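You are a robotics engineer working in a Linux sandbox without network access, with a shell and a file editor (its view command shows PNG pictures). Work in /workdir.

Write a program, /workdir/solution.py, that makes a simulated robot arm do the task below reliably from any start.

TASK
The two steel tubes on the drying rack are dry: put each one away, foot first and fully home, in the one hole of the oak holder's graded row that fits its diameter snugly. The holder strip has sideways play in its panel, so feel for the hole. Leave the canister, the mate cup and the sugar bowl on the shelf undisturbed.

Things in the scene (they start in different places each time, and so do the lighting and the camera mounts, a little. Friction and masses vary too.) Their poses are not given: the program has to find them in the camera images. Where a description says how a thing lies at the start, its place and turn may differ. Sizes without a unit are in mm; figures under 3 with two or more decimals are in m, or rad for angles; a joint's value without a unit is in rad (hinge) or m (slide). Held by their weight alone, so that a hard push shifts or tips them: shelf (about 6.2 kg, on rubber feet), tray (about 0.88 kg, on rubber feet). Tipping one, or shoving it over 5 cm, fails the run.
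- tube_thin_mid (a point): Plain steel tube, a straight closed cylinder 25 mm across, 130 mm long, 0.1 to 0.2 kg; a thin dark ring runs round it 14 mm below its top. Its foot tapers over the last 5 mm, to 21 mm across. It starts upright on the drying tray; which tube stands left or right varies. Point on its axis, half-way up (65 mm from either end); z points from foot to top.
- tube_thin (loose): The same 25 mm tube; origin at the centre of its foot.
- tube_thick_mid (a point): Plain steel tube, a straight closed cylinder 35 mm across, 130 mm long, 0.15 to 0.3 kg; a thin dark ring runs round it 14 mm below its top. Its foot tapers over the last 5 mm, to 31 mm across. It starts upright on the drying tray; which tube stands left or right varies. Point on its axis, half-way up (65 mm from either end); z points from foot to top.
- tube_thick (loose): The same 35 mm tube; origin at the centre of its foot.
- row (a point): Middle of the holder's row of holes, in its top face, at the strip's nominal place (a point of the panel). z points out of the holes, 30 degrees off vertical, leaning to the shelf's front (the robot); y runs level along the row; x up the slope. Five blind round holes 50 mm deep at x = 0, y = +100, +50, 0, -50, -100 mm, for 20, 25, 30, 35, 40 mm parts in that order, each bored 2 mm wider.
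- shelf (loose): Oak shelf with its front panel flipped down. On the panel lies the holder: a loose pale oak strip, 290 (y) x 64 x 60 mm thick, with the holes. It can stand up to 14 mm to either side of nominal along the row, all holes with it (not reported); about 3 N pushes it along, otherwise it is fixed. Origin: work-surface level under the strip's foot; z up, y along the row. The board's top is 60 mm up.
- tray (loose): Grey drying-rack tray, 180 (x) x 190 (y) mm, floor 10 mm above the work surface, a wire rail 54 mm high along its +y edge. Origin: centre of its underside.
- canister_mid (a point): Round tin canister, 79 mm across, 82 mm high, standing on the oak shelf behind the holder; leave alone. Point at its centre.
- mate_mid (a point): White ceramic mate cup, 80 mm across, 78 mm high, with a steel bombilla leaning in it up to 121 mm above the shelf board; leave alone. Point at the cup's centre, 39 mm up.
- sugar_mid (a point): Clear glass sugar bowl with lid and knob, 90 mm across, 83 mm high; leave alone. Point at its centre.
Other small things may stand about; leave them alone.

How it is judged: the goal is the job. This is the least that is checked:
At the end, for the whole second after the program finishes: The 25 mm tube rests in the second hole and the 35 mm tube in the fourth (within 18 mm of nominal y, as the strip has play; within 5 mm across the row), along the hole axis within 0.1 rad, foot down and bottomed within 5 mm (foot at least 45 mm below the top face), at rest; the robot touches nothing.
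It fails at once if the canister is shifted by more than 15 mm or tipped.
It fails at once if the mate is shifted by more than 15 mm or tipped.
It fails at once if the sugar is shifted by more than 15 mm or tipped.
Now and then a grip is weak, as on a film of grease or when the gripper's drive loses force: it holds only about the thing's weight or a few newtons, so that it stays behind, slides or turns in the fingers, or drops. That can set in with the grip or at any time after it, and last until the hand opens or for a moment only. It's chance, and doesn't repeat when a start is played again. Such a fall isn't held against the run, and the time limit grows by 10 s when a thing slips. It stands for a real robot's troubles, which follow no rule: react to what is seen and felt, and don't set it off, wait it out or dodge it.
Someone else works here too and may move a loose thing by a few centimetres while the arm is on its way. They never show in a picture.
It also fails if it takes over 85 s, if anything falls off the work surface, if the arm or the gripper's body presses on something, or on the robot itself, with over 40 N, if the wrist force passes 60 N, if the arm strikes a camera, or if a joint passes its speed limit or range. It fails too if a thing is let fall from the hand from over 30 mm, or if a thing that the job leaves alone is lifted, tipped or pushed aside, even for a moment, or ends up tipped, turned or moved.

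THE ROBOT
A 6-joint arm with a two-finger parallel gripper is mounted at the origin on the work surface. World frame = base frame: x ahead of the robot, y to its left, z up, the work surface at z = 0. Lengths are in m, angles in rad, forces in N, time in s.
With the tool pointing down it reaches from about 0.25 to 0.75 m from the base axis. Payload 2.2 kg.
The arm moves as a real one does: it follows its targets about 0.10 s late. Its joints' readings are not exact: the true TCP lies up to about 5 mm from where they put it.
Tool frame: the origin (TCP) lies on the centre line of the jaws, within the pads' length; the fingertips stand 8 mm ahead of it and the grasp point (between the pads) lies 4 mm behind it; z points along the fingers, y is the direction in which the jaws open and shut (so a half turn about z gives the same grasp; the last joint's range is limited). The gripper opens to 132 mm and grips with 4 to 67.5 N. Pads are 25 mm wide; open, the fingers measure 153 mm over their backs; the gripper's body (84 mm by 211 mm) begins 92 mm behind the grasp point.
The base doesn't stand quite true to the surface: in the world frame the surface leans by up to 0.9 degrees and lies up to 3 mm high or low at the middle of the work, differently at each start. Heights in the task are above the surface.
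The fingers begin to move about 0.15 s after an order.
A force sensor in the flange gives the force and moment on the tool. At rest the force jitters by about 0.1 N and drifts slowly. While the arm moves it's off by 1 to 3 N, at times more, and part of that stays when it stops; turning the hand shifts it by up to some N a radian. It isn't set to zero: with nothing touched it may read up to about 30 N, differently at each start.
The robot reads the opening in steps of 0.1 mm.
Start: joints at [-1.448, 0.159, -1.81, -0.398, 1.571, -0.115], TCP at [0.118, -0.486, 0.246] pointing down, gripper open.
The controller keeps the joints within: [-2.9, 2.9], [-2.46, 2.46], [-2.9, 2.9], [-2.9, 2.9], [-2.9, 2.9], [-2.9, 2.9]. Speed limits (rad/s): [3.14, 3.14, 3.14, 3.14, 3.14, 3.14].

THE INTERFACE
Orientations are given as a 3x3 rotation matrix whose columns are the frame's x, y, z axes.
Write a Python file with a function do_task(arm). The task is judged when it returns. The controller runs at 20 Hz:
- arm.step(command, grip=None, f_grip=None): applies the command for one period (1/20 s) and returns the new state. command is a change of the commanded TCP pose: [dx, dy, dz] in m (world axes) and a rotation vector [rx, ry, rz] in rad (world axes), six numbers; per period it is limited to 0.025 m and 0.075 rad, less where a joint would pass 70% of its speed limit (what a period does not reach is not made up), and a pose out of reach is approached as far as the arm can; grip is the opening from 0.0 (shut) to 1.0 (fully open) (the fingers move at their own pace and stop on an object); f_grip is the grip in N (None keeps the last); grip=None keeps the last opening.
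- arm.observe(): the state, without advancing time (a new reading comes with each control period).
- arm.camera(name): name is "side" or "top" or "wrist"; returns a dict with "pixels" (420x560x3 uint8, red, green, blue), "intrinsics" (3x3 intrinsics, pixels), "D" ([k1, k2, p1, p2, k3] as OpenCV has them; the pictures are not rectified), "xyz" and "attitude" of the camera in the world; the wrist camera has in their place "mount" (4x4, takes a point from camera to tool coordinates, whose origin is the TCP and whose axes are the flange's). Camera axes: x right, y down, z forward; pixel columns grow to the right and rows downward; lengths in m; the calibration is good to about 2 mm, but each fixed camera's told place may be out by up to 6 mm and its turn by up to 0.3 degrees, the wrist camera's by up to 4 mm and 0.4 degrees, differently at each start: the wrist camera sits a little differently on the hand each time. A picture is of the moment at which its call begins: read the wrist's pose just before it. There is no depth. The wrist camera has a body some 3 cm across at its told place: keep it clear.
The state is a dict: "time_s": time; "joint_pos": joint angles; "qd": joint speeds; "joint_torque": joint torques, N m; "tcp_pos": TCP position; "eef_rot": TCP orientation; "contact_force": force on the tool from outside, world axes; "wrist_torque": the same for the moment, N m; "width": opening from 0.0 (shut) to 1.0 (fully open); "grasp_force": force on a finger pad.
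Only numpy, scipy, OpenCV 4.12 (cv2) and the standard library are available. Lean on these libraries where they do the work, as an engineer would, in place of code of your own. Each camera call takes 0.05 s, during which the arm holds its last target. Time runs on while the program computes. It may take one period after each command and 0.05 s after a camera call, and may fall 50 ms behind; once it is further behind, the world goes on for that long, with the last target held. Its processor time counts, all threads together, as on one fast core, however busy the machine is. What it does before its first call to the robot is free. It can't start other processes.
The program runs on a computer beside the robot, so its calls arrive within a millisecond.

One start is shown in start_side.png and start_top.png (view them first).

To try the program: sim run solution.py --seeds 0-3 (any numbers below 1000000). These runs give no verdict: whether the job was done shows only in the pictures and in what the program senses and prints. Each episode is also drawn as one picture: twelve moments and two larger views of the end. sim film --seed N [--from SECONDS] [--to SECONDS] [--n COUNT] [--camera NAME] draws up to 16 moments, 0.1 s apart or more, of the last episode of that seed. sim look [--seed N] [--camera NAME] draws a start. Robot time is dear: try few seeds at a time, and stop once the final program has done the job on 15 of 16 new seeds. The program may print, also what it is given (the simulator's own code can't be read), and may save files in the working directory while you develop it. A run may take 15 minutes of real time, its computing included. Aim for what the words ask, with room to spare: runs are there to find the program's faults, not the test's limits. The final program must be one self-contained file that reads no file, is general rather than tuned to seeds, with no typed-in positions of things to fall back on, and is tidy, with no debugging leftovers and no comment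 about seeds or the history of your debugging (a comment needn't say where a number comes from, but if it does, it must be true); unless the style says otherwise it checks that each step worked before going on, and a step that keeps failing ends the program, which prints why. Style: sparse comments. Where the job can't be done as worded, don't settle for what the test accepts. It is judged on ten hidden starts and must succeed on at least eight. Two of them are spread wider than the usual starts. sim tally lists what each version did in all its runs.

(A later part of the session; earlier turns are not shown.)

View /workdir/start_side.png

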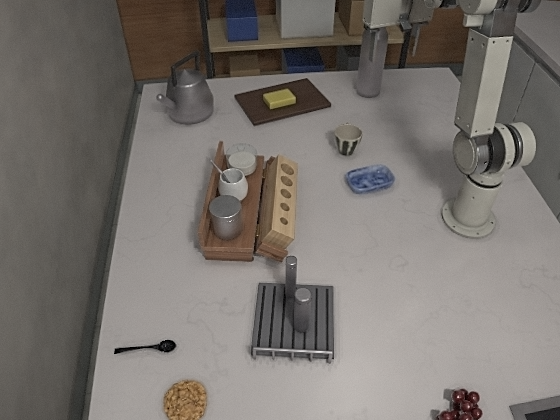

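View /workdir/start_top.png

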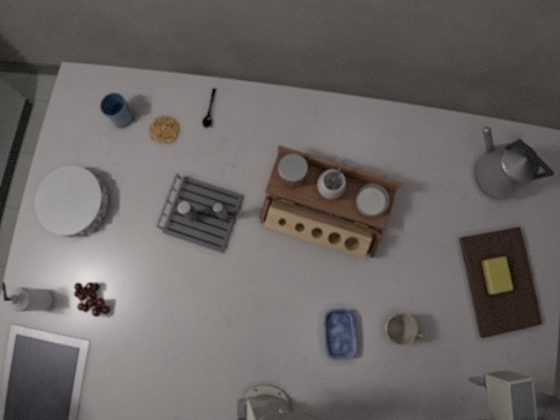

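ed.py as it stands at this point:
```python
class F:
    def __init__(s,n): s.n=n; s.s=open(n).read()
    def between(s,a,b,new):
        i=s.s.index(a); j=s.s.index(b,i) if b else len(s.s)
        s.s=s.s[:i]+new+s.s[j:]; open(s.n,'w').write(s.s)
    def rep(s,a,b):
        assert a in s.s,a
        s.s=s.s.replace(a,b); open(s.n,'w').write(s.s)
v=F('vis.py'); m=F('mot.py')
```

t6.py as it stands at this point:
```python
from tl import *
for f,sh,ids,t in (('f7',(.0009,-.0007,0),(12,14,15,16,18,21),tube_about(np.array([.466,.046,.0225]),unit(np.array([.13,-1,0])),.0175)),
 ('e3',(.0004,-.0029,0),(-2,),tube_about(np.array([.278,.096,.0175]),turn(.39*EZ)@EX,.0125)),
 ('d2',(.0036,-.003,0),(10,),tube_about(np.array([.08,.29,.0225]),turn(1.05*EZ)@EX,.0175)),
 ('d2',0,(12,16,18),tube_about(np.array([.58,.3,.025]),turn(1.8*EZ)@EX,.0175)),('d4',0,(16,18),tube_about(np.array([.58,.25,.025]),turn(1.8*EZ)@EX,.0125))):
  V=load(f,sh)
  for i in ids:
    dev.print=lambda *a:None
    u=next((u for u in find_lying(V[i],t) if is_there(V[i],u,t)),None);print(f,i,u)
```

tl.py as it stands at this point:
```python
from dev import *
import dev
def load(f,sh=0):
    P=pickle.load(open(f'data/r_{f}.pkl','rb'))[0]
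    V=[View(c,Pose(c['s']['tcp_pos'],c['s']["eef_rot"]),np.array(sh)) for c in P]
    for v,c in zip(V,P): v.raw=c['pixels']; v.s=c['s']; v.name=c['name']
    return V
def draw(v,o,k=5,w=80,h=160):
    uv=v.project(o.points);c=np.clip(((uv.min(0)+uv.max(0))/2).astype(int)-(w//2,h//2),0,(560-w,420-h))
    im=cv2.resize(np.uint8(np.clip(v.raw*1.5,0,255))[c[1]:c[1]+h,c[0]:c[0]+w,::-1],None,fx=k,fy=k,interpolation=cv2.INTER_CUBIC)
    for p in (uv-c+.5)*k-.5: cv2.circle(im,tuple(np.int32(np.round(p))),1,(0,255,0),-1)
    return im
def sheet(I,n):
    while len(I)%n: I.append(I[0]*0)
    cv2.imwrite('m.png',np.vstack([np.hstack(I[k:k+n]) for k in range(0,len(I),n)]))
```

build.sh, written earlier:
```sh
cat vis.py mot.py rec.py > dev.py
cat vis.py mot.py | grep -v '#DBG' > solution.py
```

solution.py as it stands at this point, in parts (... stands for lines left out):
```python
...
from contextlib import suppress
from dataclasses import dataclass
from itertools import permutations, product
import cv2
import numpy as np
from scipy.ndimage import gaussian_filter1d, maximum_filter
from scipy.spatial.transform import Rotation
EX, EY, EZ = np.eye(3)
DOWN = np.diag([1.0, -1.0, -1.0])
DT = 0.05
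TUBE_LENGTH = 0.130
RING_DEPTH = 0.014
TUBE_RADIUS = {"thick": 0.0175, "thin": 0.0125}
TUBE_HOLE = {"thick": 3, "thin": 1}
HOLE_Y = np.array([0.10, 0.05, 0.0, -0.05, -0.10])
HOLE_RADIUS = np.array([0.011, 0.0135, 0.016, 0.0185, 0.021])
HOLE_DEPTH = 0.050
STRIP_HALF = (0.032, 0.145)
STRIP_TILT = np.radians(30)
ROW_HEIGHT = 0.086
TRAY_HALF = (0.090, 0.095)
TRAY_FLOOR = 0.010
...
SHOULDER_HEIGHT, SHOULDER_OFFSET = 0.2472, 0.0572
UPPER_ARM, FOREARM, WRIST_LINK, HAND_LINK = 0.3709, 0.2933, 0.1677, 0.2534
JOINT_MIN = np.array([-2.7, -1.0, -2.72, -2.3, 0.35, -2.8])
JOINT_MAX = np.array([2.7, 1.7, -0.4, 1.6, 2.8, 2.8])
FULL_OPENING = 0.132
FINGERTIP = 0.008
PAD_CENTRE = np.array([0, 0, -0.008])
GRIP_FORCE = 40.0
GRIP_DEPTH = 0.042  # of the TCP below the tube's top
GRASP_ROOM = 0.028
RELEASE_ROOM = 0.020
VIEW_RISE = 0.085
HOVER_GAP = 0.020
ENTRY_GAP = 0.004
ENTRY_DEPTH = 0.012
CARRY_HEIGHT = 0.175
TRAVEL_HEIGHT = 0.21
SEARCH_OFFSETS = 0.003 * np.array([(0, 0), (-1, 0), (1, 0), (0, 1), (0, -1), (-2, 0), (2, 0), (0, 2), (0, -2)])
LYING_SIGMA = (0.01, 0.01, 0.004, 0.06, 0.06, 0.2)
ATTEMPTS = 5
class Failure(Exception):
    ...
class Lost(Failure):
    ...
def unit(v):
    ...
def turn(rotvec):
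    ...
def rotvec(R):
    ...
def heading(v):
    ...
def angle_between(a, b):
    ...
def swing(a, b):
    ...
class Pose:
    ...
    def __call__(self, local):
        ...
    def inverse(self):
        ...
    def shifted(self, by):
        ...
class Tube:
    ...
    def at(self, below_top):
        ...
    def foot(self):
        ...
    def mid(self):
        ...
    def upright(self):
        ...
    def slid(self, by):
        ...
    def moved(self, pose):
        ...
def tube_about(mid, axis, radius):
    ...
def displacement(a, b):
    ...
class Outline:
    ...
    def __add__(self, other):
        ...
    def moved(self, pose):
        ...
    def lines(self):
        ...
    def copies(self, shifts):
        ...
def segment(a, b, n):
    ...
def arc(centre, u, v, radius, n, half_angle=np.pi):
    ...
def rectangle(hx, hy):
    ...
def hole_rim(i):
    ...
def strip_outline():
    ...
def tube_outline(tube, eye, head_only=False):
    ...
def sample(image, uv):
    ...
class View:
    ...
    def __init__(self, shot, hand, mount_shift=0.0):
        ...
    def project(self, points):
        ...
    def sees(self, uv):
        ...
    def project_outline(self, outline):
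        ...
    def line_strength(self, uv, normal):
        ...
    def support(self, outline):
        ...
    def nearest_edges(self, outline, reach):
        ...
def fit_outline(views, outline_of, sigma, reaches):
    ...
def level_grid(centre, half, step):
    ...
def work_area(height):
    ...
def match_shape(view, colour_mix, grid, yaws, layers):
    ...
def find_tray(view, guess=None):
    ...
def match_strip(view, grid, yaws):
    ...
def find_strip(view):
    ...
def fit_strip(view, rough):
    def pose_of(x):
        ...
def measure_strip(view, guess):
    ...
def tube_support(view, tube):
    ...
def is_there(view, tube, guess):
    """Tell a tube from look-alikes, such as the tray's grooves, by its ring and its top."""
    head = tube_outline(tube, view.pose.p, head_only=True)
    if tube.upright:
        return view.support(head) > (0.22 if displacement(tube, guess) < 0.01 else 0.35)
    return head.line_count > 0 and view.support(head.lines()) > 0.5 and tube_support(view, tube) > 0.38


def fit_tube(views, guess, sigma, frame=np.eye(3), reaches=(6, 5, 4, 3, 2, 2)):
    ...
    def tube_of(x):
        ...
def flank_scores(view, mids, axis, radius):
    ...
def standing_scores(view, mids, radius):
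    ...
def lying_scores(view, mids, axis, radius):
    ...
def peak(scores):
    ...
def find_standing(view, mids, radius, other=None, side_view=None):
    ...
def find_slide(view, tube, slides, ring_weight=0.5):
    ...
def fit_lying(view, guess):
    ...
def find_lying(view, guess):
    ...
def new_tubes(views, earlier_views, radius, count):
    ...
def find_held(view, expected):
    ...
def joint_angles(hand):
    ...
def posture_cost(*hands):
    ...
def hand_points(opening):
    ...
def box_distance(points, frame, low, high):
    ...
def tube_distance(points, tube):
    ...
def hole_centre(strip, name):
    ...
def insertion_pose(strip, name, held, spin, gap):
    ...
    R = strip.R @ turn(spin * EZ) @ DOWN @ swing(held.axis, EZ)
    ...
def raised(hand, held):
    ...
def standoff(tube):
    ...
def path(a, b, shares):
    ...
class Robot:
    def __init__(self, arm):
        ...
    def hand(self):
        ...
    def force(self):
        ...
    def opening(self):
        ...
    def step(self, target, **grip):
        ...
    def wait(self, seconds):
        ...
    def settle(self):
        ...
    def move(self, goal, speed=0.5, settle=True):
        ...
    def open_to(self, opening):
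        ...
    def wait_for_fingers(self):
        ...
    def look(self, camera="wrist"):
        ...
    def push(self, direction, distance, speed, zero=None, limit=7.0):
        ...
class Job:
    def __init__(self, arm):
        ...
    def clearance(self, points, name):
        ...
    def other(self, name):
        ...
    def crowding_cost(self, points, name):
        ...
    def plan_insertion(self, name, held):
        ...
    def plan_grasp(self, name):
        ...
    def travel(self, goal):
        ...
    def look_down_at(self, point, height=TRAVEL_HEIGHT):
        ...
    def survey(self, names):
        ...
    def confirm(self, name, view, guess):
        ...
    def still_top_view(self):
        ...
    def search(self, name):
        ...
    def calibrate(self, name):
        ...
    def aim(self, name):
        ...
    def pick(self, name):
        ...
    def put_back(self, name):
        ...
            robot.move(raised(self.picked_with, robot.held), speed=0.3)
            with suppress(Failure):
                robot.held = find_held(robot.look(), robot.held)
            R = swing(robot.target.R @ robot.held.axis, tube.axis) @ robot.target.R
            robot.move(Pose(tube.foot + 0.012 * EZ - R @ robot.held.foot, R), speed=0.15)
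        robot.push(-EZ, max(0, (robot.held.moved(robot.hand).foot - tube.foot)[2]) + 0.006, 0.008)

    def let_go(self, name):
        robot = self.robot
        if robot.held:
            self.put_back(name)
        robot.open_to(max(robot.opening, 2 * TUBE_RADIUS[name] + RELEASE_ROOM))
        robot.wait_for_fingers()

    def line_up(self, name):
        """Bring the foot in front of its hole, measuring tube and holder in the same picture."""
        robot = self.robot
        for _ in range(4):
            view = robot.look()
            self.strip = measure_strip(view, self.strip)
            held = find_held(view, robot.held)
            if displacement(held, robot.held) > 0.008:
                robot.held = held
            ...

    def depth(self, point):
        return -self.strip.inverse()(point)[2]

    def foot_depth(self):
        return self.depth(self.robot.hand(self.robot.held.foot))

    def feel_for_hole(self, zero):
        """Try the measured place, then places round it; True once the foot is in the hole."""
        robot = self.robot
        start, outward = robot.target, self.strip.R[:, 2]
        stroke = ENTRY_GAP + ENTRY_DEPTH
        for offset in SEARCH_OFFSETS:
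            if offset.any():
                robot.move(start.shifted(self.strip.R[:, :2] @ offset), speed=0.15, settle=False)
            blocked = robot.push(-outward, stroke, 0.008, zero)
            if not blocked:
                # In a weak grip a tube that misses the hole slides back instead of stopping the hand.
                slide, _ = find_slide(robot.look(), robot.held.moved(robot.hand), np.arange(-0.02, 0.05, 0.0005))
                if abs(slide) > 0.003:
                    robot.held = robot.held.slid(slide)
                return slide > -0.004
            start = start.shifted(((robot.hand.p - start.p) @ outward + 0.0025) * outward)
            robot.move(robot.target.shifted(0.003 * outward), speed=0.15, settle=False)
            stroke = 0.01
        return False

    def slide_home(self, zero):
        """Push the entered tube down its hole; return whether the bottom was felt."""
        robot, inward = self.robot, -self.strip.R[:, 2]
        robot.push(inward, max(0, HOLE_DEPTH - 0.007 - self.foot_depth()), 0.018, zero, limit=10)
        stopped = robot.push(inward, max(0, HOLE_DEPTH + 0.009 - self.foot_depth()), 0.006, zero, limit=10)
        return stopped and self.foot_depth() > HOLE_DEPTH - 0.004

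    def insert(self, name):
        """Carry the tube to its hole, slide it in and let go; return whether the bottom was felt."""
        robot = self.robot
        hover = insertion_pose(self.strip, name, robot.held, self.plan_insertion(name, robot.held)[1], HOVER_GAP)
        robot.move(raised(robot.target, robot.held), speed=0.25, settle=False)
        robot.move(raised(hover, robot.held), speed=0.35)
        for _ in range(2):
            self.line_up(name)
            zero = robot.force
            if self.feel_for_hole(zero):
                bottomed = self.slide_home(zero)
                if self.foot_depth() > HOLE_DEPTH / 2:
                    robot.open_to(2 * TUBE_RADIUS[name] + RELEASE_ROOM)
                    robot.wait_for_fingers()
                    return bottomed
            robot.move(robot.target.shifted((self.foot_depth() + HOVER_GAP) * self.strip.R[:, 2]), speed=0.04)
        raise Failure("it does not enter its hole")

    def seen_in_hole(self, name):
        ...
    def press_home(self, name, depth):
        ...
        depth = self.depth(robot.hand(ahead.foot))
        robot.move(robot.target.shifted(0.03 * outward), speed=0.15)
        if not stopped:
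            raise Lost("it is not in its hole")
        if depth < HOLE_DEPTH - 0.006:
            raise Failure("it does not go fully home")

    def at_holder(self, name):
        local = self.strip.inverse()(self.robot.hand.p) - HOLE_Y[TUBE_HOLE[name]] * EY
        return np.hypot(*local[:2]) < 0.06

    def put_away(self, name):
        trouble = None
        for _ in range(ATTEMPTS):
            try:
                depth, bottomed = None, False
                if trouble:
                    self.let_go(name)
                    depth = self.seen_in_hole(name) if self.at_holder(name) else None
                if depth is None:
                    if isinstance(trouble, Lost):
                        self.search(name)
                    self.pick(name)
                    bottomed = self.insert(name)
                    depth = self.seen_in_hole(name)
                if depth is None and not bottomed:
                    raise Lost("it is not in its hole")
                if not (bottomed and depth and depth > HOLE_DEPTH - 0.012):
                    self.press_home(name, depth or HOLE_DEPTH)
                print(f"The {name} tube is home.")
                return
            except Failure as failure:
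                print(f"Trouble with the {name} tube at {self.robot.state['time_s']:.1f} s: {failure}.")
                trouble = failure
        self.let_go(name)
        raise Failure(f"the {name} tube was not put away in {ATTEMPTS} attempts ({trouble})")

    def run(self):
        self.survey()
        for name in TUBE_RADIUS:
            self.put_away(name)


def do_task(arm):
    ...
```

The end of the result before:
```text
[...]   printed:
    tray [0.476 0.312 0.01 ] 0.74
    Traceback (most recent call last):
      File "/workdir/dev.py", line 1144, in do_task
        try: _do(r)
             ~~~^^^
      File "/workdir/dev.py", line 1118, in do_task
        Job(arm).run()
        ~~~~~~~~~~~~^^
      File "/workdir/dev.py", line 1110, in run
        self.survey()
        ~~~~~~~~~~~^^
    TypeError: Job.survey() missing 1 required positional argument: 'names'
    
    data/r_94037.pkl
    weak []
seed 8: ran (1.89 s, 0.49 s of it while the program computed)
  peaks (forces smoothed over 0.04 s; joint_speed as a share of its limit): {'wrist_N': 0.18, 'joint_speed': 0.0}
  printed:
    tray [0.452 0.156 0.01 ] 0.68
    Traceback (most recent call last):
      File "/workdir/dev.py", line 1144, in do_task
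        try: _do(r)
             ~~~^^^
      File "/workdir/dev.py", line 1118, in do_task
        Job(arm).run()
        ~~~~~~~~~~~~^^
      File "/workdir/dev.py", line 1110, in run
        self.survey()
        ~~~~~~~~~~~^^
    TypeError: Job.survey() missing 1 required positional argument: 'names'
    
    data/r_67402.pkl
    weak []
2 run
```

```bash
cd /workdir; python3 - <<'E'
from ed import *
m.rep("self.survey()","self.survey(list(TUBE_RADIUS))")
v.rep("lines()) > 0.5 and","lines()) > 0.58 and")
E
sh build.sh; python3 t6.py | cut -c1-40; wc -l solution.py; sim run dev.py --seeds 7-8
```

```text
f7 12 Tube(top=array([ 0.4747, -0.0255, 
f7 14 Tube(top=array([ 0.4644, -0.0268, 
f7 15 Tube(top=array([ 0.4633, -0.0281, 
f7 16 Tube(top=array([ 0.4751, -0.0253, 
f7 18 Tube(top=array([ 0.4633, -0.0281, 
f7 21 Tube(top=array([ 0.4634, -0.028 , 
e3 -2 Tube(top=array([0.2214, 0.0736, 0.
d2 10 Tube(top=array([-0.0176,  0.2734, 
d2 12 Tube(top=array([0.6432, 0.1994, 0.
d2 16 None
d2 18 None
d4 16 None
d4 18 None
1100 solution.py
seed 7: ran (71.63 s, 1.88 s of it while the program computed)
  peaks (forces smoothed over 0.04 s; joint_speed as a share of its limit): {'wrist_N': 14.67, 'joint_speed': 0.52}
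  printed:
    tray [0.476 0.312 0.01 ] 0.74
    tray [0.484 0.312 0.01 ] 0.71
    survey [(2.42, [array([0.4172, 0.3576]), array([0.4354, 0.256 ])]), (2.42, [array([0.4172, 0.3576]), array([0.4354, 0.256 ])])]
    tube [0.4199 0.3578 0.1408] [-0.002   0.0012 -1.    ] 0.52 head 0.55
    tube [0.4186 0.3575 0.1416] [ 0.0027  0.0022 -1.    ] 0.59 head 0.74
    shift [ 0.0011 -0.0008  0.    ]
    plan [0.   0.04 0.   0.   0.  ] 9.0583
    tube [0.4189 0.3589 0.1418] [ 0.0017  0.0022 -1.    ] 0.59 head 0.75
    closed 0.0341 40.0 12.1083
    held [ 0.0018 -0.     -0.0448] [ 0.0025 -0.0004  0.0852] [0.64 0.64]
    TEST DROP [0.4279 0.2337 0.2649] 15.5083
    Trouble with the thick tube at 16.1 s: it slipped out of the fingers.
    motion 17.129795
    motion 4.149431
    tray [0.472 0.312 0.01 ] 0.76
    guess 13 [0.456 0.044 0.005] 1.748064
      ends [0.72 0.26]
    tube [ 0.4552 -0.0261  0.0212] [-0.0103  0.9999  0.0125] 0.63 head 0.57
    plan [ 2.82  0.04  0.79 -0.26  0.  ] 22.725
      ends [0.68 0.27]
    tube [ 0.4532 -0.0255  0.0157] [-0.0068  0.9998  0.0185] 0.63 head 0.55
    stereo [ 0.4534 -0.0255  0.0154] [-0.0067  0.9998  0.0189] 0.63
    closed 0.034 40.0 31.175
    held [-0.0334 -0.0004 -0.027 ] [ 0.056  -0.      0.0674] [0.73 0.73]
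    strip [ 0.5243 -0.2464  0.081 ] 0.81
    held [-0.0337 -0.     -0.0259] [0.0566 0.0001 0.0676] [0.74 0.74]
    strip [ 0.5248 -0.2462  0.0807] 0.8
    held [-0.0318 -0.0001 -0.0297] [ 0.057  -0.0001  0.0653] [0.63 0.64]
    entry False 0.011 [ 0.    -0.    -0.016] 42.65
    slide 0.0 0.62
    depth True 0.0493 46.0
    strip [ 0.5247 -0.2462  0.0807] 0.77
    in hole -0.002 0.76
    The thick tube is home.
    plan [0.03 0.04 0.   0.   0.  ] 48.15
    tube [0.4355 0.2584 0.1417] [ 0.0032 -0.0006 -1.    ] 0.57 head 0.62
    closed 0.0241 39.9 53.8
    held [ 0.0012  0.     -0.0429] [0.0014 0.0001 0.0871] [0.66 0.66]
    strip [ 0.5232 -0.2482  0.0807] 0.58
    held [ 0.0012 -0.0001 -0.0428] [ 0.0012 -0.0004  0.0872] [0.68 0.68]
    strip [ 0.5238 -0.2473  0.0806] 0.65
    held [ 0.001  -0.     -0.0426] [ 0.0017 -0.0006  0.0874] [0.64 0.64]
    entry False 0.011 [ 0.     0.    -0.016] 64.45
    slide 0.0005 0.7
    depth True 0.0518 68.15
    strip [ 0.5238 -0.2473  0.0806] 0.61
    in hole -0.001 0.75
    The thin tube is home.
    data/r_94037.pkl
    weak [(29.7, 2.8), (29.7, 4.8), (30.2, 4.8)]
seed 8: ran (57.55 s, 1.25 s of it while the program computed)
  peaks (forces smoothed over 0.04 s; joint_speed as a share of its limit): {'wrist_N': 11.65, 'joint_speed': 0.42}
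  printed:
    tray [0.452 0.156 0.01 ] 0.68
    tray [0.452 0.152 0.01 ] 0.66
    survey [(2.2, [array([0.4015, 0.1618]), array([0.467 , 0.1102])]), (2.2, [array([0.4015, 0.1618]), array([0.467 , 0.1102])])]
    tube [0.4036 0.1618 0.139 ] [-0.     -0.0005 -1.    ] 0.52 head 0.67
    tube [0.4017 0.1619 0.139 ] [-0.0002 -0.0014 -1.    ] 0.59 head 0.77
    shift [ 0.0015 -0.001   0.    ]
    plan [0.   0.04 0.   0.   0.  ] 8.2583
    tube [0.403  0.1634 0.1396] [ 0.0023 -0.0015 -1.    ] 0.56 head 0.72
    closed 0.034 40.0 11.5583
    held [-0.     -0.0005 -0.0409] [-0.001  -0.0006  0.0891] [0.64 0.64]
    strip [ 0.6551 -0.2213  0.0816] 0.62
    held [ 0.     -0.0005 -0.0409] [-0.0018 -0.0002  0.0891] [0.7 0.7]
    strip [ 0.6553 -0.2204  0.0811] 0.81
    held [ 0.     -0.0006 -0.0411] [-0.001  -0.0006  0.0889] [0.7 0.7]
    entry False 0.0111 [-0.    -0.    -0.016] 22.3583
    slide 0.0005 0.78
    depth True 0.0525 26.2583
    strip [ 0.6554 -0.2211  0.081 ] 0.78
    in hole 0.001 0.77
    The thick tube is home.
    plan [0.01 0.04 0.   0.   0.  ] 28.4083
    tube [0.4674 0.1116 0.1383] [-0.001  -0.0013 -1.    ] 0.42 head 0.51
    closed 0.024 40.0 33.6083
    held [-0.     -0.0005 -0.0259] [-0.0008 -0.0006  0.1041] [0.2  0.47]
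    Trouble with the thin tube at 34.9 s: the grip gave way on lifting.
    plan [0.   0.04 0.   0.   0.  ] 36.7083
    tube [0.4661 0.1114 0.1392] [ 0.0006 -0.0025 -1.    ] 0.39 head 0.47
    closed 0.024 40.0 40.2583
    held [ 0.0009 -0.0007 -0.0427] [ 0.0003 -0.0007  0.0873] [0.52 0.52]
    strip [ 0.6556 -0.2217  0.0812] 0.61
    held [ 0.0004 -0.0007 -0.0414] [-0.0014 -0.0002  0.0886] [0.68 0.68]
    strip [ 0.6555 -0.2211  0.0816] 0.66
    held [ 0.0005 -0.0008 -0.0417] [-0.0004 -0.0005  0.0883] [0.69 0.69]
    entry False 0.011 [ 0.    -0.    -0.016] 50.3167
    slide 0.0005 0.73
    depth True 0.0518 54.0667
    strip [ 0.6556 -0.2212  0.0816] 0.66
    in hole 0.0 0.77
    The thin tube is home.
    data/r_67402.pkl
    weak []
seed 7 drawn, picture: /workdir/pics/film_26_7.png
seed 8 drawn, picture: /workdir/pics/film_26_8.png
2 run
```

```bash
cd /workdir; python3 - <<'E'
from ed import *
m.between("    def let_go","        robot.open_to(max(",'''    def let_go(self, name):
        """Empty the hand: leave the tube in its hole if it is well in, else put it back."""
        robot = self.robot
        if robot.held and self.at_hole(name) and self.foot_depth() > -HOVER_GAP:
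            self.update_slide()
            if self.foot_depth() < HOLE_DEPTH / 2:
                self.withdraw()
                self.put_back(name)
        elif robot.held:
            self.put_back(name)
''')
m.between("    def at_holder","    def put_away","")
m.rep("at_holder","at_hole")
m.rep('''    def feel_for_hole''','''    def at_hole(self, name):
        local = self.strip.inverse()(self.robot.hand.p) - HOLE_Y[TUBE_HOLE[name]] * EY
        return np.hypot(*local[:2]) < 0.06 and local[2] > 0

    def update_slide(self):
        """See how far the held tube has slid towards its foot, and allow for it."""
        robot = self.robot
        slide, support = find_slide(robot.look(), robot.held.moved(robot.hand), np.arange(-0.02, 0.05, 0.0005))
        print('slide',round(slide,4),round(support,2)) #DBG
        if abs(slide) < 0.003 or support < 0.3:
            return 0.0
        robot.held = robot.held.slid(slide)
        return slide

    def withdraw(self, zero=None):
        self.robot.push(self.strip.R[:, 2], max(0, self.foot_depth() + HOVER_GAP), 0.025, zero, limit=25)

    def feel_for_hole''')
m.between("            if not blocked:","            start = start.shifted",'''            # In a weak grip the tube slides back if it misses the hole, or runs ahead into it.
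            slide = self.update_slide()
            if not blocked or (slide > 0.01 and self.foot_depth() > ENTRY_DEPTH):
                return slide >= 0
''')
m.rep('''        return stopped and self.foot_depth() > HOLE_DEPTH - 0.004
''','''        if stopped and self.foot_depth() > HOLE_DEPTH - 0.004:
            return True
        self.update_slide()
        return False
''')
m.rep("robot.move(robot.target.shifted((self.foot_depth() + HOVER_GAP) * self.strip.R[:, 2]), speed=0.04)","self.withdraw(zero)")
m.rep('''print(f"The {name} tube is home.")''','''print(f"The {name} tube is home: the bottom of its hole was felt.")''')
E
sh build.sh; cat > t7.py <<'E'
from tl import *
dev.print=lambda *a:None
rng=np.random.default_rng(0)
for f,ids in (('e3',(8,)),('85223',(8,14)),('65835',(8,14)),('07300',(9,16))):
  V=load(f)
  for i in ids:
    s=measure_strip(V[i],find_strip(V[0]));e=[]
    for d in ((0,.05),(0,-.05),(.045,0),(-.045,0),(.03,-.035)):
        try: e.append(np.linalg.norm(measure_strip(V[i],Pose(s.p+(*d,0),turn(rng.uniform(-.15,.15)*EZ)@s.R)).p-s.p)*1e3)
        except Failure: e.append(-1)
    print(f,i,np.round(e,1))
J=Job.__new__(Job);J.robot=type('R',(),{'state':{'time_s':0}});bad=n=0;T=0
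while n<150:
    J.strip=Pose(np.array([rng.uniform(.39,.7),rng.uniform(-.3,-.04),.082]),turn(rng.uniform(-.45,.45)*EZ)@turn(-STRIP_TILT*EY))
    J.tray=Pose(np.array([rng.uniform(.4,.65),rng.uniform(.13,.35),.01]),turn(rng.uniform(-.5,.5)*EZ))
    J.tubes={k:Tube(J.tray((*rng.uniform(-.07,.07,2),.13)),-EZ,r) for k,r in TUBE_RADIUS.items()}
    if displacement(*J.tubes.values())<.055 or J.tray.p[1]-J.strip.p[1]<.31: continue
    n+=1
    for k in J.tubes:
        t0=time.time()
        try: J.plan_grasp(k)
        except Failure: bad+=1;print(k,J.strip.p,heading(J.strip.R[:,0]),J.tubes[k].top)
        T=max(T,time.time()-t0)
        z=J.strip.R[:,2];J.tubes[k]=Tube(hole_centre(J.strip,k)+.08*z,-z,TUBE_RADIUS[k])
print(bad,T)
E
python3 t7.py; echo "{'67402':('drop',1,165)}" > cfg.txt; sim run dev.py --seeds 8
```

```text
e3 8 [0.1 0.1 0.2 0.1 0.1]
85223 8 [4.8 3.5 5.6 4.8 6. ]
85223 14 [0.1 0.1 0.1 0.1 0.1]
65835 8 [0.1 0.1 0.2 0.1 0.1]
65835 14 [0.3 0.9 0.9 0.9 1. ]
07300 9 [0.  0.  1.9 0.  0. ]
07300 16 [0. 0. 0. 0. 0.]
0 0.07057452201843262
seed 8: ran (102.63 s, 2.48 s of it while the program computed)
  peaks (forces smoothed over 0.04 s; joint_speed as a share of its limit): {'wrist_N': 10.35, 'joint_speed': 0.42}
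  printed:
    tray [0.452 0.156 0.01 ] 0.68
    tray [0.452 0.152 0.01 ] 0.66
    survey [(2.23, [array([0.4015, 0.1618]), array([0.4668, 0.1102])]), (2.23, [array([0.4015, 0.1618]), array([0.4668, 0.1102])])]
    tube [0.4032 0.1616 0.1386] [ 0.0009 -0.0014 -1.    ] 0.53 head 0.68
    tube [0.4017 0.1618 0.1388] [ 0.001  -0.0014 -1.    ] 0.61 head 0.79
    shift [ 0.0013 -0.0008  0.    ]
    plan [0.01 0.04 0.   0.   0.  ] 8.3083
    tube [0.4027 0.1632 0.1391] [ 0.0013 -0.0017 -1.    ] 0.59 head 0.77
    closed 0.034 40.0 11.4083
    held [ 0.0001 -0.0004 -0.0412] [-0.0009 -0.0005  0.0888] [0.61 0.61]
    strip [ 0.655  -0.2216  0.0815] 0.61
    held [ 0.0003 -0.0004 -0.0414] [-0.0019 -0.0001  0.0886] [0.7 0.7]
    strip [ 0.6553 -0.2206  0.0808] 0.81
    held [ 0.0003 -0.0004 -0.0415] [-0.001  -0.0004  0.0885] [0.71 0.71]
    TEST DROP [ 0.6148 -0.2762  0.1615] 19.625
    Trouble with the thick tube at 20.2 s: it slipped out of the fingers.
    strip [ 0.6554 -0.2205  0.0806] 0.87
    in hole -0.039 0.15
    motion 9.006138
    tray [0.452 0.156 0.01 ] 0.72
    guess 2 [ 0.472 -0.3    0.005] 1.773251
      ends [0.6  0.36]
    tube [ 0.4095 -0.3064  0.0206] [0.997  0.0766 0.0133] 0.68 head 0.63
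    plan [2.57 0.04 0.79 0.26 0.26] 27.65
      ends [0.76 0.16]
    tube [ 0.4052 -0.3041  0.0237] [ 0.9982  0.0523 -0.0279] 0.58 head 0.67
    stereo [ 0.4075 -0.3028  0.0164] [ 0.9988  0.0489 -0.0062] 0.55
    closed 0.0342 39.2 35.05
    held [-0.0319 -0.0016 -0.0275] [ 0.0572 -0.0021  0.0672] [0.49 0.35]
    strip [ 0.6562 -0.2198  0.081 ] 0.87
    held [-0.035   0.0003 -0.0249] [0.0539 0.0008 0.07  ] [0.46 0.5 ]
    strip [ 0.6564 -0.2193  0.081 ] 0.84
    held [-0.0428 -0.0009 -0.015 ] [ 0.0734 -0.0005  0.0431] [0.51 0.58]
    Trouble with the thick tube at 42.0 s: it cannot be inserted the way it is held.
    held [-0.0441 -0.0006 -0.0129] [ 0.0736 -0.0004  0.0423] [0.38 0.38]
    plan [2.56 0.04 0.79 0.26 0.26] 50.675
      ends [0.76 0.22]
    tube [ 0.409  -0.303   0.0155] [ 0.9984  0.0568 -0.0063] 0.45 head 0.56
    stereo [ 0.4085 -0.3058  0.0176] [ 0.9978  0.0654 -0.012 ] 0.47
    closed 0.0341 39.6 56.975
    held [-0.0331  0.0015 -0.0265] [0.0598 0.0022 0.0645] [0.56 0.56]
    strip [ 0.6562 -0.2198  0.0809] 0.87
    held [-0.0322  0.0013 -0.027 ] [0.0596 0.0022 0.065 ] [0.57 0.57]
    strip [ 0.6565 -0.2192  0.0812] 0.83
    held [-0.0321  0.0012 -0.0272] [0.0601 0.0021 0.0643] [0.56 0.56]
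    entry False 0.011 [-0.0001  0.0003 -0.016 ] 67.55
    slide 0.0 0.35
    depth True 0.0489 70.85
    strip [ 0.6566 -0.2195  0.0811] 0.82
    in hole -0.002 0.78
    The thick tube is home: the bottom of its hole was felt.
    plan [0.   0.04 0.   0.   0.  ] 73.05
    tube [0.4671 0.1115 0.1386] [-0.0013 -0.002  -1.    ] 0.4 head 0.54
    closed 0.024 40.0 78.25
    held [ 0.0005 -0.0002 -0.0252] [ 0.     -0.0003  0.1048] [0.26 0.49]
    Trouble with the thin tube at 79.5 s: the grip gave way on lifting.
    plan [0.01 0.04 0.   0.   0.  ] 81.9
    tube [0.4674 0.1112 0.1388] [-0.0012 -0.0026 -1.    ] 0.45 head 0.51
    closed 0.024 40.0 85.4
    held [ 0.0007 -0.0004 -0.0433] [-0.0001 -0.0005  0.0867] [0.55 0.55]
    strip [ 0.6554 -0.2215  0.0814] 0.6
    held [ 0.0003 -0.0005 -0.042 ] [-0.0015 -0.0002  0.088 ] [0.68 0.68]
    strip [ 0.6553 -0.2209  0.0815] 0.66
    held [ 0.0003 -0.0005 -0.0422] [-0.0006 -0.0004  0.0878] [0.65 0.65]
    entry False 0.011 [-0.     0.    -0.016] 95.4417
    slide 0.0005 0.67
    depth True 0.0517 99.1417
    strip [ 0.6554 -0.221   0.0817] 0.67
    in hole -0.002 0.75
    The thin tube is home: the bottom of its hole was felt.
    data/r_67402.pkl
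    weak [(78.6, 16.9)]
seed 8 drawn, picture: /workdir/pics/film_27_8.png
1 run
```

```bash
cd /workdir; sed -n 1,62p solution.py; sed -n '/^class Robot/,$p' solution.py; awk 'length>120{print FILENAME": "FNR": "length}' solution.py; grep -n "print" solution.py
```

```text
"""Put the two steel tubes from the drying tray into their holes in the oak holder."""
from contextlib import suppress
from dataclasses import dataclass
from itertools import permutations, product

import cv2
import numpy as np
from scipy.ndimage import gaussian_filter1d, maximum_filter
from scipy.spatial.transform import Rotation

EX, EY, EZ = np.eye(3)
DOWN = np.diag([1.0, -1.0, -1.0])
DT = 0.05

TUBE_LENGTH = 0.130
RING_DEPTH = 0.014
TUBE_RADIUS = {"thick": 0.0175, "thin": 0.0125}
TUBE_HOLE = {"thick": 3, "thin": 1}
HOLE_Y = np.array([0.10, 0.05, 0.0, -0.05, -0.10])
HOLE_RADIUS = np.array([0.011, 0.0135, 0.016, 0.0185, 0.021])
HOLE_DEPTH = 0.050
STRIP_HALF = (0.032, 0.145)
STRIP_TILT = np.radians(30)
ROW_HEIGHT = 0.086
TRAY_HALF = (0.090, 0.095)
TRAY_FLOOR = 0.010

# Link lengths, fitted to the arm's joint and TCP readings.
SHOULDER_HEIGHT, SHOULDER_OFFSET = 0.2472, 0.0572
UPPER_ARM, FOREARM, WRIST_LINK, HAND_LINK = 0.3709, 0.2933, 0.1677, 0.2534
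JOINT_MIN = np.array([-2.7, -1.0, -2.72, -2.3, 0.35, -2.8])
JOINT_MAX = np.array([2.7, 1.7, -0.4, 1.6, 2.8, 2.8])
FULL_OPENING = 0.132
FINGERTIP = 0.008
PAD_CENTRE = np.array([0, 0, -0.008])

GRIP_FORCE = 40.0
GRIP_DEPTH = 0.042  # of the TCP below the tube's top
GRASP_ROOM = 0.028
RELEASE_ROOM = 0.020
VIEW_RISE = 0.085
HOVER_GAP = 0.020
ENTRY_GAP = 0.004
ENTRY_DEPTH = 0.012
CARRY_HEIGHT = 0.175
TRAVEL_HEIGHT = 0.21
SEARCH_OFFSETS = 0.003 * np.array([(0, 0), (-1, 0), (1, 0), (0, 1), (0, -1), (-2, 0), (2, 0), (0, 2), (0, -2)])
LYING_SIGMA = (0.01, 0.01, 0.004, 0.06, 0.06, 0.2)
ATTEMPTS = 5


class Failure(Exception):
    """A step did not work."""


class Lost(Failure):
    """A tube's place is no longer known."""


# ---------------------------------------------------------------- geometry

def unit(v):
class Robot:
    def __init__(self, arm):
        self.arm = arm
        self.state = arm.observe()
        self.target = self.hand
        self.mount_shift = np.zeros(3)
        self.held = None

    @property
    def hand(self):
        return Pose(np.array(self.state["tcp_pos"]), np.array(self.state["eef_rot"]))

    @property
    def force(self):
        return np.array(self.state["contact_force"])

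    @property
    def opening(self):
        return self.state["width"] * FULL_OPENING

    def step(self, target, **grip):
        command = np.r_[target.p - self.target.p, rotvec(target.R @ self.target.R.T)]
        self.state = self.arm.step(command, **grip)
        self.target = target
        if self.held and self.opening < 2 * self.held.radius - 0.008:
            self.held = None
            raise Lost("it slipped out of the fingers")

    def wait(self, seconds):
        for _ in range(round(seconds / DT)):
            self.step(self.target)

    def settle(self):
        self.wait(0.25)
        for _ in range(8):
            if np.linalg.norm(self.hand.p - self.target.p) < 0.0006:
                break
            self.wait(DT)

    def move(self, goal, speed=0.5, settle=True):
        probe = list(path(self.target, goal, np.linspace(0, 1, 13)))
        joints = [joint_angles(pose) for pose in probe]
        if any(q is None or np.abs(q).max() > 2.88 for q in joints):
            raise Failure("the way leads out of the arm's range")
        sweep = 12 * np.abs(np.diff(joints, axis=0)).max()
        angle = 12 * max(np.linalg.norm(rotvec(b.R @ a.R.T)) for a, b in zip(probe, probe[1:]))
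        distance = np.linalg.norm(goal.p - self.target.p)
        seconds = max(np.pi / 2 * max(distance / min(speed, 0.48), angle / 1.35, sweep / 1.9),
                      np.sqrt(2 * distance / speed), 0.15)
        phases = np.linspace(0, np.pi, int(seconds / DT) + 2)[1:]
        felt = [self.force @ self.hand.R]
        for pose in path(self.target, goal, (1 - np.cos(phases)) / 2):
            self.step(pose)
            felt.append(self.force @ self.hand.R)
            if np.linalg.norm(felt[-1] - felt[-8:][0]) > 18:
                self.step(self.hand)
                self.wait(0.2)
                raise Failure("the hand met an obstacle")
        if settle:
            self.settle()

    def open_to(self, opening):
        self.held = None
        self.step(self.target, grip=opening / FULL_OPENING)

    def wait_for_fingers(self):
        self.wait(0.25)
        for _ in range(30):
            before = self.opening
            self.wait(0.1)
            if abs(self.opening - before) < 0.0003:
                break

    def look(self, camera="wrist"):
        self.state = self.arm.observe()
        return View(self.arm.camera(camera), self.hand, self.mount_shift)

    def push(self, direction, distance, speed, zero=None, limit=7.0):
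        """Advance by distance, giving way to sideways forces; return whether something stopped the hand."""
        zero = self.force if zero is None else zero
        start = self.target.p
        pressed = arrived = 0
        for _ in range(int(2 * distance / speed / DT) + 20):
            force = self.force - zero
            against = -force @ direction
            left = distance - (self.target.p - start) @ direction
            pressed = pressed + 1 if against > 0.75 * limit else 0
            arrived = arrived + 1 if left < 1e-5 and not pressed else 0
            if arrived >= 2:
                return False
            if pressed >= 6:
                break
            advance = min(left, speed * DT, 2e-5 * (limit - against) if against > limit / 2 else np.inf)
            sideways = force + against * direction
            give = unit(sideways) * np.clip(4e-5 * (np.linalg.norm(sideways) - 2), 0, 3e-4)
            self.step(self.target.shifted(advance * direction + give))
        return True


# -------------------------------------------------------------------- task

class Job:
    def __init__(self, arm):
        self.robot = Robot(arm)
        self.parked = self.robot.hand
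        self.first_views = [self.robot.look("top"), self.robot.look("side")]
        self.tray = find_tray(self.first_views[0])
        self.strip = find_strip(self.first_views[0])
        self.tubes = {}
        self.picked_with = None

    def clearance(self, points, name):
        """Distance from the points to the rail, the holder, the shelf's load and the other tube."""
        shelf = Pose(self.strip.p * (1, 1, 0), turn(heading(self.strip.R[:, 0]) * EZ))
        boxes = [(self.tray, (-0.09, 0.088, 0), (0.09, 0.098, 0.046)),
                 (self.strip, (-0.032, -0.145, -0.07), (0.032, 0.145, 0)),
                 (self.strip, (-0.042, -0.18, -0.08), (0.045, 0.18, -0.045)),
                 (shelf, (0.065, -0.18, 0), (0.2, 0.18, 0.145)),
                 (shelf, (0.07, -0.07, 0), (0.2, 0.07, 0.185))]
        return min([box_distance(points, *box) for box in boxes] + [tube_distance(points, self.other(name))])

    def other(self, name):
        return next((tube for key, tube in self.tubes.items() if key != name), None)

    def crowding_cost(self, points, name):
        room = self.clearance(points, name)
        return np.inf if room < 0.003 else 4 * max(0, 1 - room / 0.02) ** 2

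    def plan_insertion(self, name, held):
        """Cost and spin about the hole's axis of the best way to insert a tube held so."""
        points = hand_points(2 * held.radius + RELEASE_ROOM)
        best = (np.inf, 0.0)
        for spin in sorted(np.radians(np.arange(-165, 166, 15)), key=abs):
            if 0.8 * abs(spin) >= best[0]:
                break
            hover, home = (insertion_pose(self.strip, name, held, spin, gap) for gap in (HOVER_GAP, -HOLE_DEPTH))
            cost = 0.8 * abs(spin) + posture_cost(home, hover, raised(hover, held))
            if cost < best[0]:
                best = min(best, (cost + self.crowding_cost(home(points), name), spin))
        return best

    def plan_grasp(self, name):
        """The grasp that suits both the tube's place and its hole; the hand may lean from the tube's axis."""
        tube = self.tubes[name]
        points = hand_points(2 * tube.radius + GRASP_ROOM)
        if tube.upright:
            depths, leans, spins = [GRIP_DEPTH], (0, 10, 20, 30), np.arange(-180, 180, 15)
            x = unit(np.cross(tube.axis, np.cross(tube.top, tube.axis)))
        else:
            depths, leans, spins = [GRIP_DEPTH, 0.02], (45, 60, 75, 90, -45, -60, -75), (0, -15, 15)
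            x = unit(np.cross(tube.axis, np.cross(EZ, tube.axis)))
        coaxial = np.column_stack([x, np.cross(tube.axis, x), tube.axis])
        neutral = turn(heading(tube.top) * EZ) @ DOWN
        best = (np.inf, None)
        for depth, lean in product(depths, np.radians(leans)):
            axis = turn(lean * EY) @ EZ
            held = Tube(-depth * axis, axis, tube.radius)
            base_cost = 1.5 * abs(lean) + 40 * (GRIP_DEPTH - depth)
            if base_cost >= best[0]:
                continue
            insertion_cost, hole_spin = self.plan_insertion(name, held)
            arrival = raised(insertion_pose(self.strip, name, held, hole_spin, HOVER_GAP), held)
            for spin in np.radians(spins) + np.pi * (lean < 0):
                hand = Pose(tube.at(depth), coaxial @ turn(spin * EZ) @ turn(-lean * EY))
                cost = (base_cost + insertion_cost + 0.4 * np.linalg.norm(rotvec(hand.R @ neutral.T))
                        + 3 * abs(hand.R[2, 1]))
                if cost >= best[0]:
                    continue
                swept = np.vstack([hand(points) + share * standoff(tube) for share in np.linspace(0, 1, 5)])
                cost += self.crowding_cost(swept, name)
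                cost += posture_cost(hand, *path(raised(hand, held), arrival, np.linspace(0, 0.9, 8)))
                if cost < best[0]:
                    best = (cost, hand)
        if best[1] is None:
            raise Failure("it cannot be grasped where it is")
        return best[1]

    def travel(self, goal):
        """Take the empty hand to goal, passing above the things on the table."""
        robot = self.robot
        near = np.linalg.norm((goal.p - robot.target.p)[:2]) < 0.03
        if not near or np.linalg.norm(rotvec(goal.R @ robot.target.R.T)) > 0.6:
            for pose in (robot.target, goal):
                if pose.p[2] < TRAVEL_HEIGHT - 0.01:
                    robot.move(pose.shifted((TRAVEL_HEIGHT - pose.p[2]) * EZ), settle=False)
        robot.move(goal)

    def look_down_at(self, point, height=TRAVEL_HEIGHT):
        R = turn(heading(point) * EZ)
        self.travel(Pose(R @ (np.clip(np.hypot(*point[:2]), 0.3, 0.72), 0, height), R @ DOWN))
        return self.robot.look()

    def survey(self, names):
        """Find the named tubes standing on the tray."""
        view = self.look_down_at(self.tray.p - 0.02 * unit(self.tray.p), 0.23)
        side_view = self.robot.look("side")
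        with suppress(Failure):
            self.tray = find_tray(view, self.tray)
        mids = self.tray(level_grid(TUBE_LENGTH / 2 * EZ, 0.1, 0.002))
        readings = []
        for order in permutations(names):
            tubes, tube, total = {}, None, 0
            for name in order:
                tube, score = find_standing(view, mids, TUBE_RADIUS[name], tube, side_view)
                tubes[name] = tube
                total += score
            readings.append((total, tubes))
        self.tubes.update(max(readings, key=lambda reading: reading[0])[1])

    def confirm(self, name, view, guess):
        """Measure the tube near the guess and note its place; False if it is not there."""
        if guess.upright:
            candidates = [find_standing(view, level_grid(guess.mid, 0.06, 0.002), guess.radius, self.other(name))[0]]
        else:
            candidates = find_lying(view, guess)
        for tube in candidates:
            if is_there(view, tube, guess):
                self.tubes[name] = tube
                return True
        return False

    def still_top_view(self):
        """A picture from above, taken once a fallen tube has stopped rolling."""
        view = self.robot.look("top")
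        for _ in range(12):
            self.robot.wait(0.4)
            before, view = view, self.robot.look("top")
            if np.abs(cv2.blur(view.grey - before.grey, (5, 5))).max() < 10:
                break
        return view

    def search(self, name):
        """Find a tube that has fallen or gone from its place."""
        robot, last = self.robot, self.tubes[name]
        if np.linalg.norm((robot.hand.p - last.mid)[:2]) < 0.06:
            if self.confirm(name, self.look_down_at(last.mid), last):
                return
        aside = turn((heading(self.parked.p) + 0.45) * EZ)
        self.travel(Pose(aside @ (0.38, 0, 0.26), aside @ DOWN))
        robot.open_to(FULL_OPENING)
        views = [self.still_top_view(), robot.look("side")]
        with suppress(Failure):
            self.tray = find_tray(views[0])
        for guess in new_tubes(views, self.first_views, last.radius, 3):
            if self.confirm(name, self.look_down_at(guess.mid), guess):
                return
        self.survey([name])
        if not self.confirm(name, self.look_down_at(self.tubes[name].mid), self.tubes[name]):
            raise Lost("it cannot be found")

    def calibrate(self, name):
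        """Find the wrist camera's sideways mounting error by turning the hand above a standing tube."""
        robot = self.robot
        seen = []
        for yaw in (1.1, 0.0):
            tube = self.tubes[name]
            robot.move(Pose(tube.at(GRIP_DEPTH) + VIEW_RISE * EZ, turn((heading(tube.top) + yaw) * EZ) @ DOWN))
            view = robot.look()
            if not self.confirm(name, view, tube):
                raise Lost("it is not where it was")
            seen.append((view, self.tubes[name].top))
        height = np.mean([top[2] for _, top in seen])
        (Ra, a), (Rb, b) = [(view.hand.R, top + (top - view.pose.p) * (height - top[2]) / (top - view.pose.p)[2])
                            for view, top in seen]
        shift = np.r_[np.linalg.solve((Ra - Rb)[:2, :2], (b - a)[:2]), 0]
        if np.linalg.norm(shift) > 0.012:
            raise Failure("it moved while it was measured")
        robot.mount_shift = shift

    def aim(self, name):
        """Measure the tube from just above its grasp and return that grasp."""
        robot = self.robot
        overhead = None if self.tubes[name].upright else robot.look()
        for _ in range(3):
            before, grasp = self.tubes[name], self.plan_grasp(name)
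            self.travel(grasp.shifted(standoff(before)))
            view = robot.look()
            if not self.confirm(name, view, before):
                raise Lost("it is not where it was")
            if overhead:
                stereo = fit_tube([overhead, view], self.tubes[name], LYING_SIGMA)
                if tube_support(view, stereo) > tube_support(view, self.tubes[name]) - 0.1:
                    self.tubes[name] = stereo
            tube = self.tubes[name]
            if displacement(tube, before) < 0.014:
                R = np.eye(3) if tube.upright else swing(before.axis, tube.axis)
                return Pose(tube.at((grasp.p - before.top) @ before.axis), R @ grasp.R)
        raise Failure("it does not keep still")

    def pick(self, name):
        robot = self.robot
        robot.open_to(2 * TUBE_RADIUS[name] + GRASP_ROOM)
        if self.tubes[name].upright and not robot.mount_shift.any():
            self.calibrate(name)
        grasp = self.aim(name)
        tube = self.tubes[name]
        robot.move(grasp.shifted(0.8 * standoff(tube)), settle=False)
        if tube.upright:
            robot.move(grasp, speed=0.13)
        else:
            robot.move(grasp.shifted(0.014 * EZ), speed=0.1)
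            if robot.push(-EZ, 0.015, 0.008):
                robot.move(robot.target.shifted(0.002 * EZ))
        robot.step(robot.target, grip=0.0, f_grip=GRIP_FORCE)
        robot.wait_for_fingers()
        if abs(robot.opening - 2 * tube.radius) > 0.004:
            raise Failure("the fingers did not close on it")
        if robot.state["grasp_force"] < GRIP_FORCE / 2:
            raise Failure("the grip is weak")
        self.picked_with = robot.target
        robot.held = tube.moved(robot.hand.inverse())
        robot.move(robot.target.shifted(0.018 * EZ), speed=0.1)
        gripped, robot.held = robot.held, find_held(robot.look(), robot.held)
        if displacement(gripped, robot.held) > 0.012 or robot.state["grasp_force"] < GRIP_FORCE / 2:
            raise Failure("the grip gave way on lifting")
        robot.held = gripped

    def put_back(self, name):
        """Set the held tube down as it was picked up."""
        robot, tube = self.robot, self.tubes[name]
        if np.linalg.norm(robot.target.p - self.picked_with.p) > 0.03:
            robot.move(raised(robot.target, robot.held), speed=0.2, settle=False)
            robot.move(raised(self.picked_with, robot.held), speed=0.3)
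            with suppress(Failure):
                robot.held = find_held(robot.look(), robot.held)
            R = swing(robot.target.R @ robot.held.axis, tube.axis) @ robot.target.R
            robot.move(Pose(tube.foot + 0.012 * EZ - R @ robot.held.foot, R), speed=0.15)
        robot.push(-EZ, max(0, (robot.held.moved(robot.hand).foot - tube.foot)[2]) + 0.006, 0.008)

    def let_go(self, name):
        """Empty the hand: leave the tube in its hole if it is well in, else put it back."""
        robot = self.robot
        if robot.held and self.at_hole(name) and self.foot_depth() > -HOVER_GAP:
            self.update_slide()
            if self.foot_depth() < HOLE_DEPTH / 2:
                self.withdraw()
                self.put_back(name)
        elif robot.held:
            self.put_back(name)
        robot.open_to(max(robot.opening, 2 * TUBE_RADIUS[name] + RELEASE_ROOM))
        robot.wait_for_fingers()

    def line_up(self, name):
        """Bring the foot in front of its hole, measuring tube and holder in the same picture."""
        robot = self.robot
        for _ in range(4):
            view = robot.look()
            self.strip = measure_strip(view, self.strip)
            held = find_held(view, robot.held)
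            if displacement(held, robot.held) > 0.008:
                robot.held = held
            cost, spin = self.plan_insertion(name, robot.held)
            if np.isinf(cost):
                raise Failure("it cannot be inserted the way it is held")
            hover = insertion_pose(self.strip, name, held, spin, HOVER_GAP)
            if displacement(held.moved(hover), held.moved(robot.hand)) < 0.006:
                robot.held = held
                robot.move(insertion_pose(self.strip, name, held, spin, ENTRY_GAP), speed=0.06)
                return
            robot.move(hover, speed=0.15)
        raise Failure("it does not stay in line with its hole")

    def depth(self, point):
        return -self.strip.inverse()(point)[2]

    def foot_depth(self):
        return self.depth(self.robot.hand(self.robot.held.foot))

    def at_hole(self, name):
        local = self.strip.inverse()(self.robot.hand.p) - HOLE_Y[TUBE_HOLE[name]] * EY
        return np.hypot(*local[:2]) < 0.06 and local[2] > 0

    def update_slide(self):
        """See how far the held tube has slid towards its foot, and allow for it."""
        robot = self.robot
        slide, support = find_slide(robot.look(), robot.held.moved(robot.hand), np.arange(-0.02, 0.05, 0.0005))
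        if abs(slide) < 0.003 or support < 0.3:
            return 0.0
        robot.held = robot.held.slid(slide)
        return slide

    def withdraw(self, zero=None):
        self.robot.push(self.strip.R[:, 2], max(0, self.foot_depth() + HOVER_GAP), 0.025, zero, limit=25)

    def feel_for_hole(self, zero):
        """Try the measured place, then places round it; True once the foot is in the hole."""
        robot = self.robot
        start, outward = robot.target, self.strip.R[:, 2]
        stroke = ENTRY_GAP + ENTRY_DEPTH
        for offset in SEARCH_OFFSETS:
            if offset.any():
                robot.move(start.shifted(self.strip.R[:, :2] @ offset), speed=0.15, settle=False)
            blocked = robot.push(-outward, stroke, 0.008, zero)
            # In a weak grip the tube slides back if it misses the hole, or runs ahead into it.
            slide = self.update_slide()
            if not blocked or (slide > 0.01 and self.foot_depth() > ENTRY_DEPTH):
                return slide >= 0
            start = start.shifted(((robot.hand.p - start.p) @ outward + 0.0025) * outward)
            robot.move(robot.target.shifted(0.003 * outward), speed=0.15, settle=False)
            stroke = 0.01
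        return False

    def slide_home(self, zero):
        """Push the entered tube down its hole; return whether the bottom was felt."""
        robot, inward = self.robot, -self.strip.R[:, 2]
        robot.push(inward, max(0, HOLE_DEPTH - 0.007 - self.foot_depth()), 0.018, zero, limit=10)
        stopped = robot.push(inward, max(0, HOLE_DEPTH + 0.009 - self.foot_depth()), 0.006, zero, limit=10)
        if stopped and self.foot_depth() > HOLE_DEPTH - 0.004:
            return True
        self.update_slide()
        return False

    def insert(self, name):
        """Carry the tube to its hole, slide it in and let go; return whether the bottom was felt."""
        robot = self.robot
        hover = insertion_pose(self.strip, name, robot.held, self.plan_insertion(name, robot.held)[1], HOVER_GAP)
        robot.move(raised(robot.target, robot.held), speed=0.25, settle=False)
        robot.move(raised(hover, robot.held), speed=0.35)
        for _ in range(2):
            self.line_up(name)
            zero = robot.force
            if self.feel_for_hole(zero):
                bottomed = self.slide_home(zero)
                if self.foot_depth() > HOLE_DEPTH / 2:
                    robot.open_to(2 * TUBE_RADIUS[name] + RELEASE_ROOM)
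                    robot.wait_for_fingers()
                    return bottomed
            self.withdraw(zero)
        raise Failure("it does not enter its hole")

    def seen_in_hole(self, name):
        """Back away along the hole's axis and look; return the tube's depth in the hole, or None."""
        robot = self.robot
        robot.move(robot.target.shifted(max(0, 0.11 + self.depth(robot.target.p)) * self.strip.R[:, 2]), speed=0.2)
        view = robot.look()
        with suppress(Failure):
            self.strip = measure_strip(view, self.strip)
        outward = self.strip.R[:, 2]
        home = Tube(hole_centre(self.strip, name) + (TUBE_LENGTH - HOLE_DEPTH) * outward, -outward, TUBE_RADIUS[name])
        # The tube leans down the slope in its hole.
        heads = [Tube(home.top + self.strip.R @ (x, y, 0), home.axis, home.radius)
                 for x in (-0.0055, -0.004, -0.002, 0) for y in np.linspace(-0.0045, 0.0045, 7)]
        slide, support = max((find_slide(view, head, np.arange(-0.04, 0.006, 0.001), ring_weight=0) for head in heads),
                             key=lambda result: result[1])
        if support < 0.36:
            return None
        self.tubes[name] = home
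        return HOLE_DEPTH + slide

    def press_home(self, name, depth):
        """Push on the tube's top with the shut fingers and check by touch that it is home."""
        robot = self.robot
        axis = turn(STRIP_TILT / 2 * EY) @ EZ
        ahead = Tube((FINGERTIP + 0.003) * axis, axis, TUBE_RADIUS[name])
        start = insertion_pose(self.strip, name, ahead, self.plan_insertion(name, ahead)[1], 0.012 - depth)
        outward = self.strip.R[:, 2]
        self.travel(start.shifted(0.015 * outward))
        robot.open_to(0)
        robot.wait_for_fingers()
        robot.move(start, speed=0.05)
        stopped = robot.push(-outward, HOLE_DEPTH - depth + 0.022, 0.008)
        depth = self.depth(robot.hand(ahead.foot))
        robot.move(robot.target.shifted(0.03 * outward), speed=0.15)
        if not stopped:
            raise Lost("it is not in its hole")
        if depth < HOLE_DEPTH - 0.006:
            raise Failure("it does not go fully home")

    def put_away(self, name):
        trouble = None
        for _ in range(ATTEMPTS):
            try:
                depth, bottomed = None, False
                if trouble:
                    self.let_go(name)
                    depth = self.seen_in_hole(name) if self.at_hole(name) else None
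                if depth is None:
                    if isinstance(trouble, Lost):
                        self.search(name)
                    self.pick(name)
                    bottomed = self.insert(name)
                    depth = self.seen_in_hole(name)
                if depth is None and not bottomed:
                    raise Lost("it is not in its hole")
                if not (bottomed and depth and depth > HOLE_DEPTH - 0.012):
                    self.press_home(name, depth or HOLE_DEPTH)
                print(f"The {name} tube is home: the bottom of its hole was felt.")
                return
            except Failure as failure:
                print(f"Trouble with the {name} tube at {self.robot.state['time_s']:.1f} s: {failure}.")
                trouble = failure
        self.let_go(name)
        raise Failure(f"the {name} tube was not put away in {ATTEMPTS} attempts ({trouble})")

    def run(self):
        self.survey(list(TUBE_RADIUS))
        for name in TUBE_RADIUS:
            self.put_away(name)


def do_task(arm):
    cv2.setNumThreads(1)
    try:
        Job(arm).run()
    except Failure as failure:
        print(f"Stopped: {failure}")
1100:                print(f"The {name} tube is home: the bottom of its hole was felt.")
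1103:                print(f"Trouble with the {name} tube at {self.robot.state['time_s']:.1f} s: {failure}.")
1119:        print(f"Stopped: {failure}")
```

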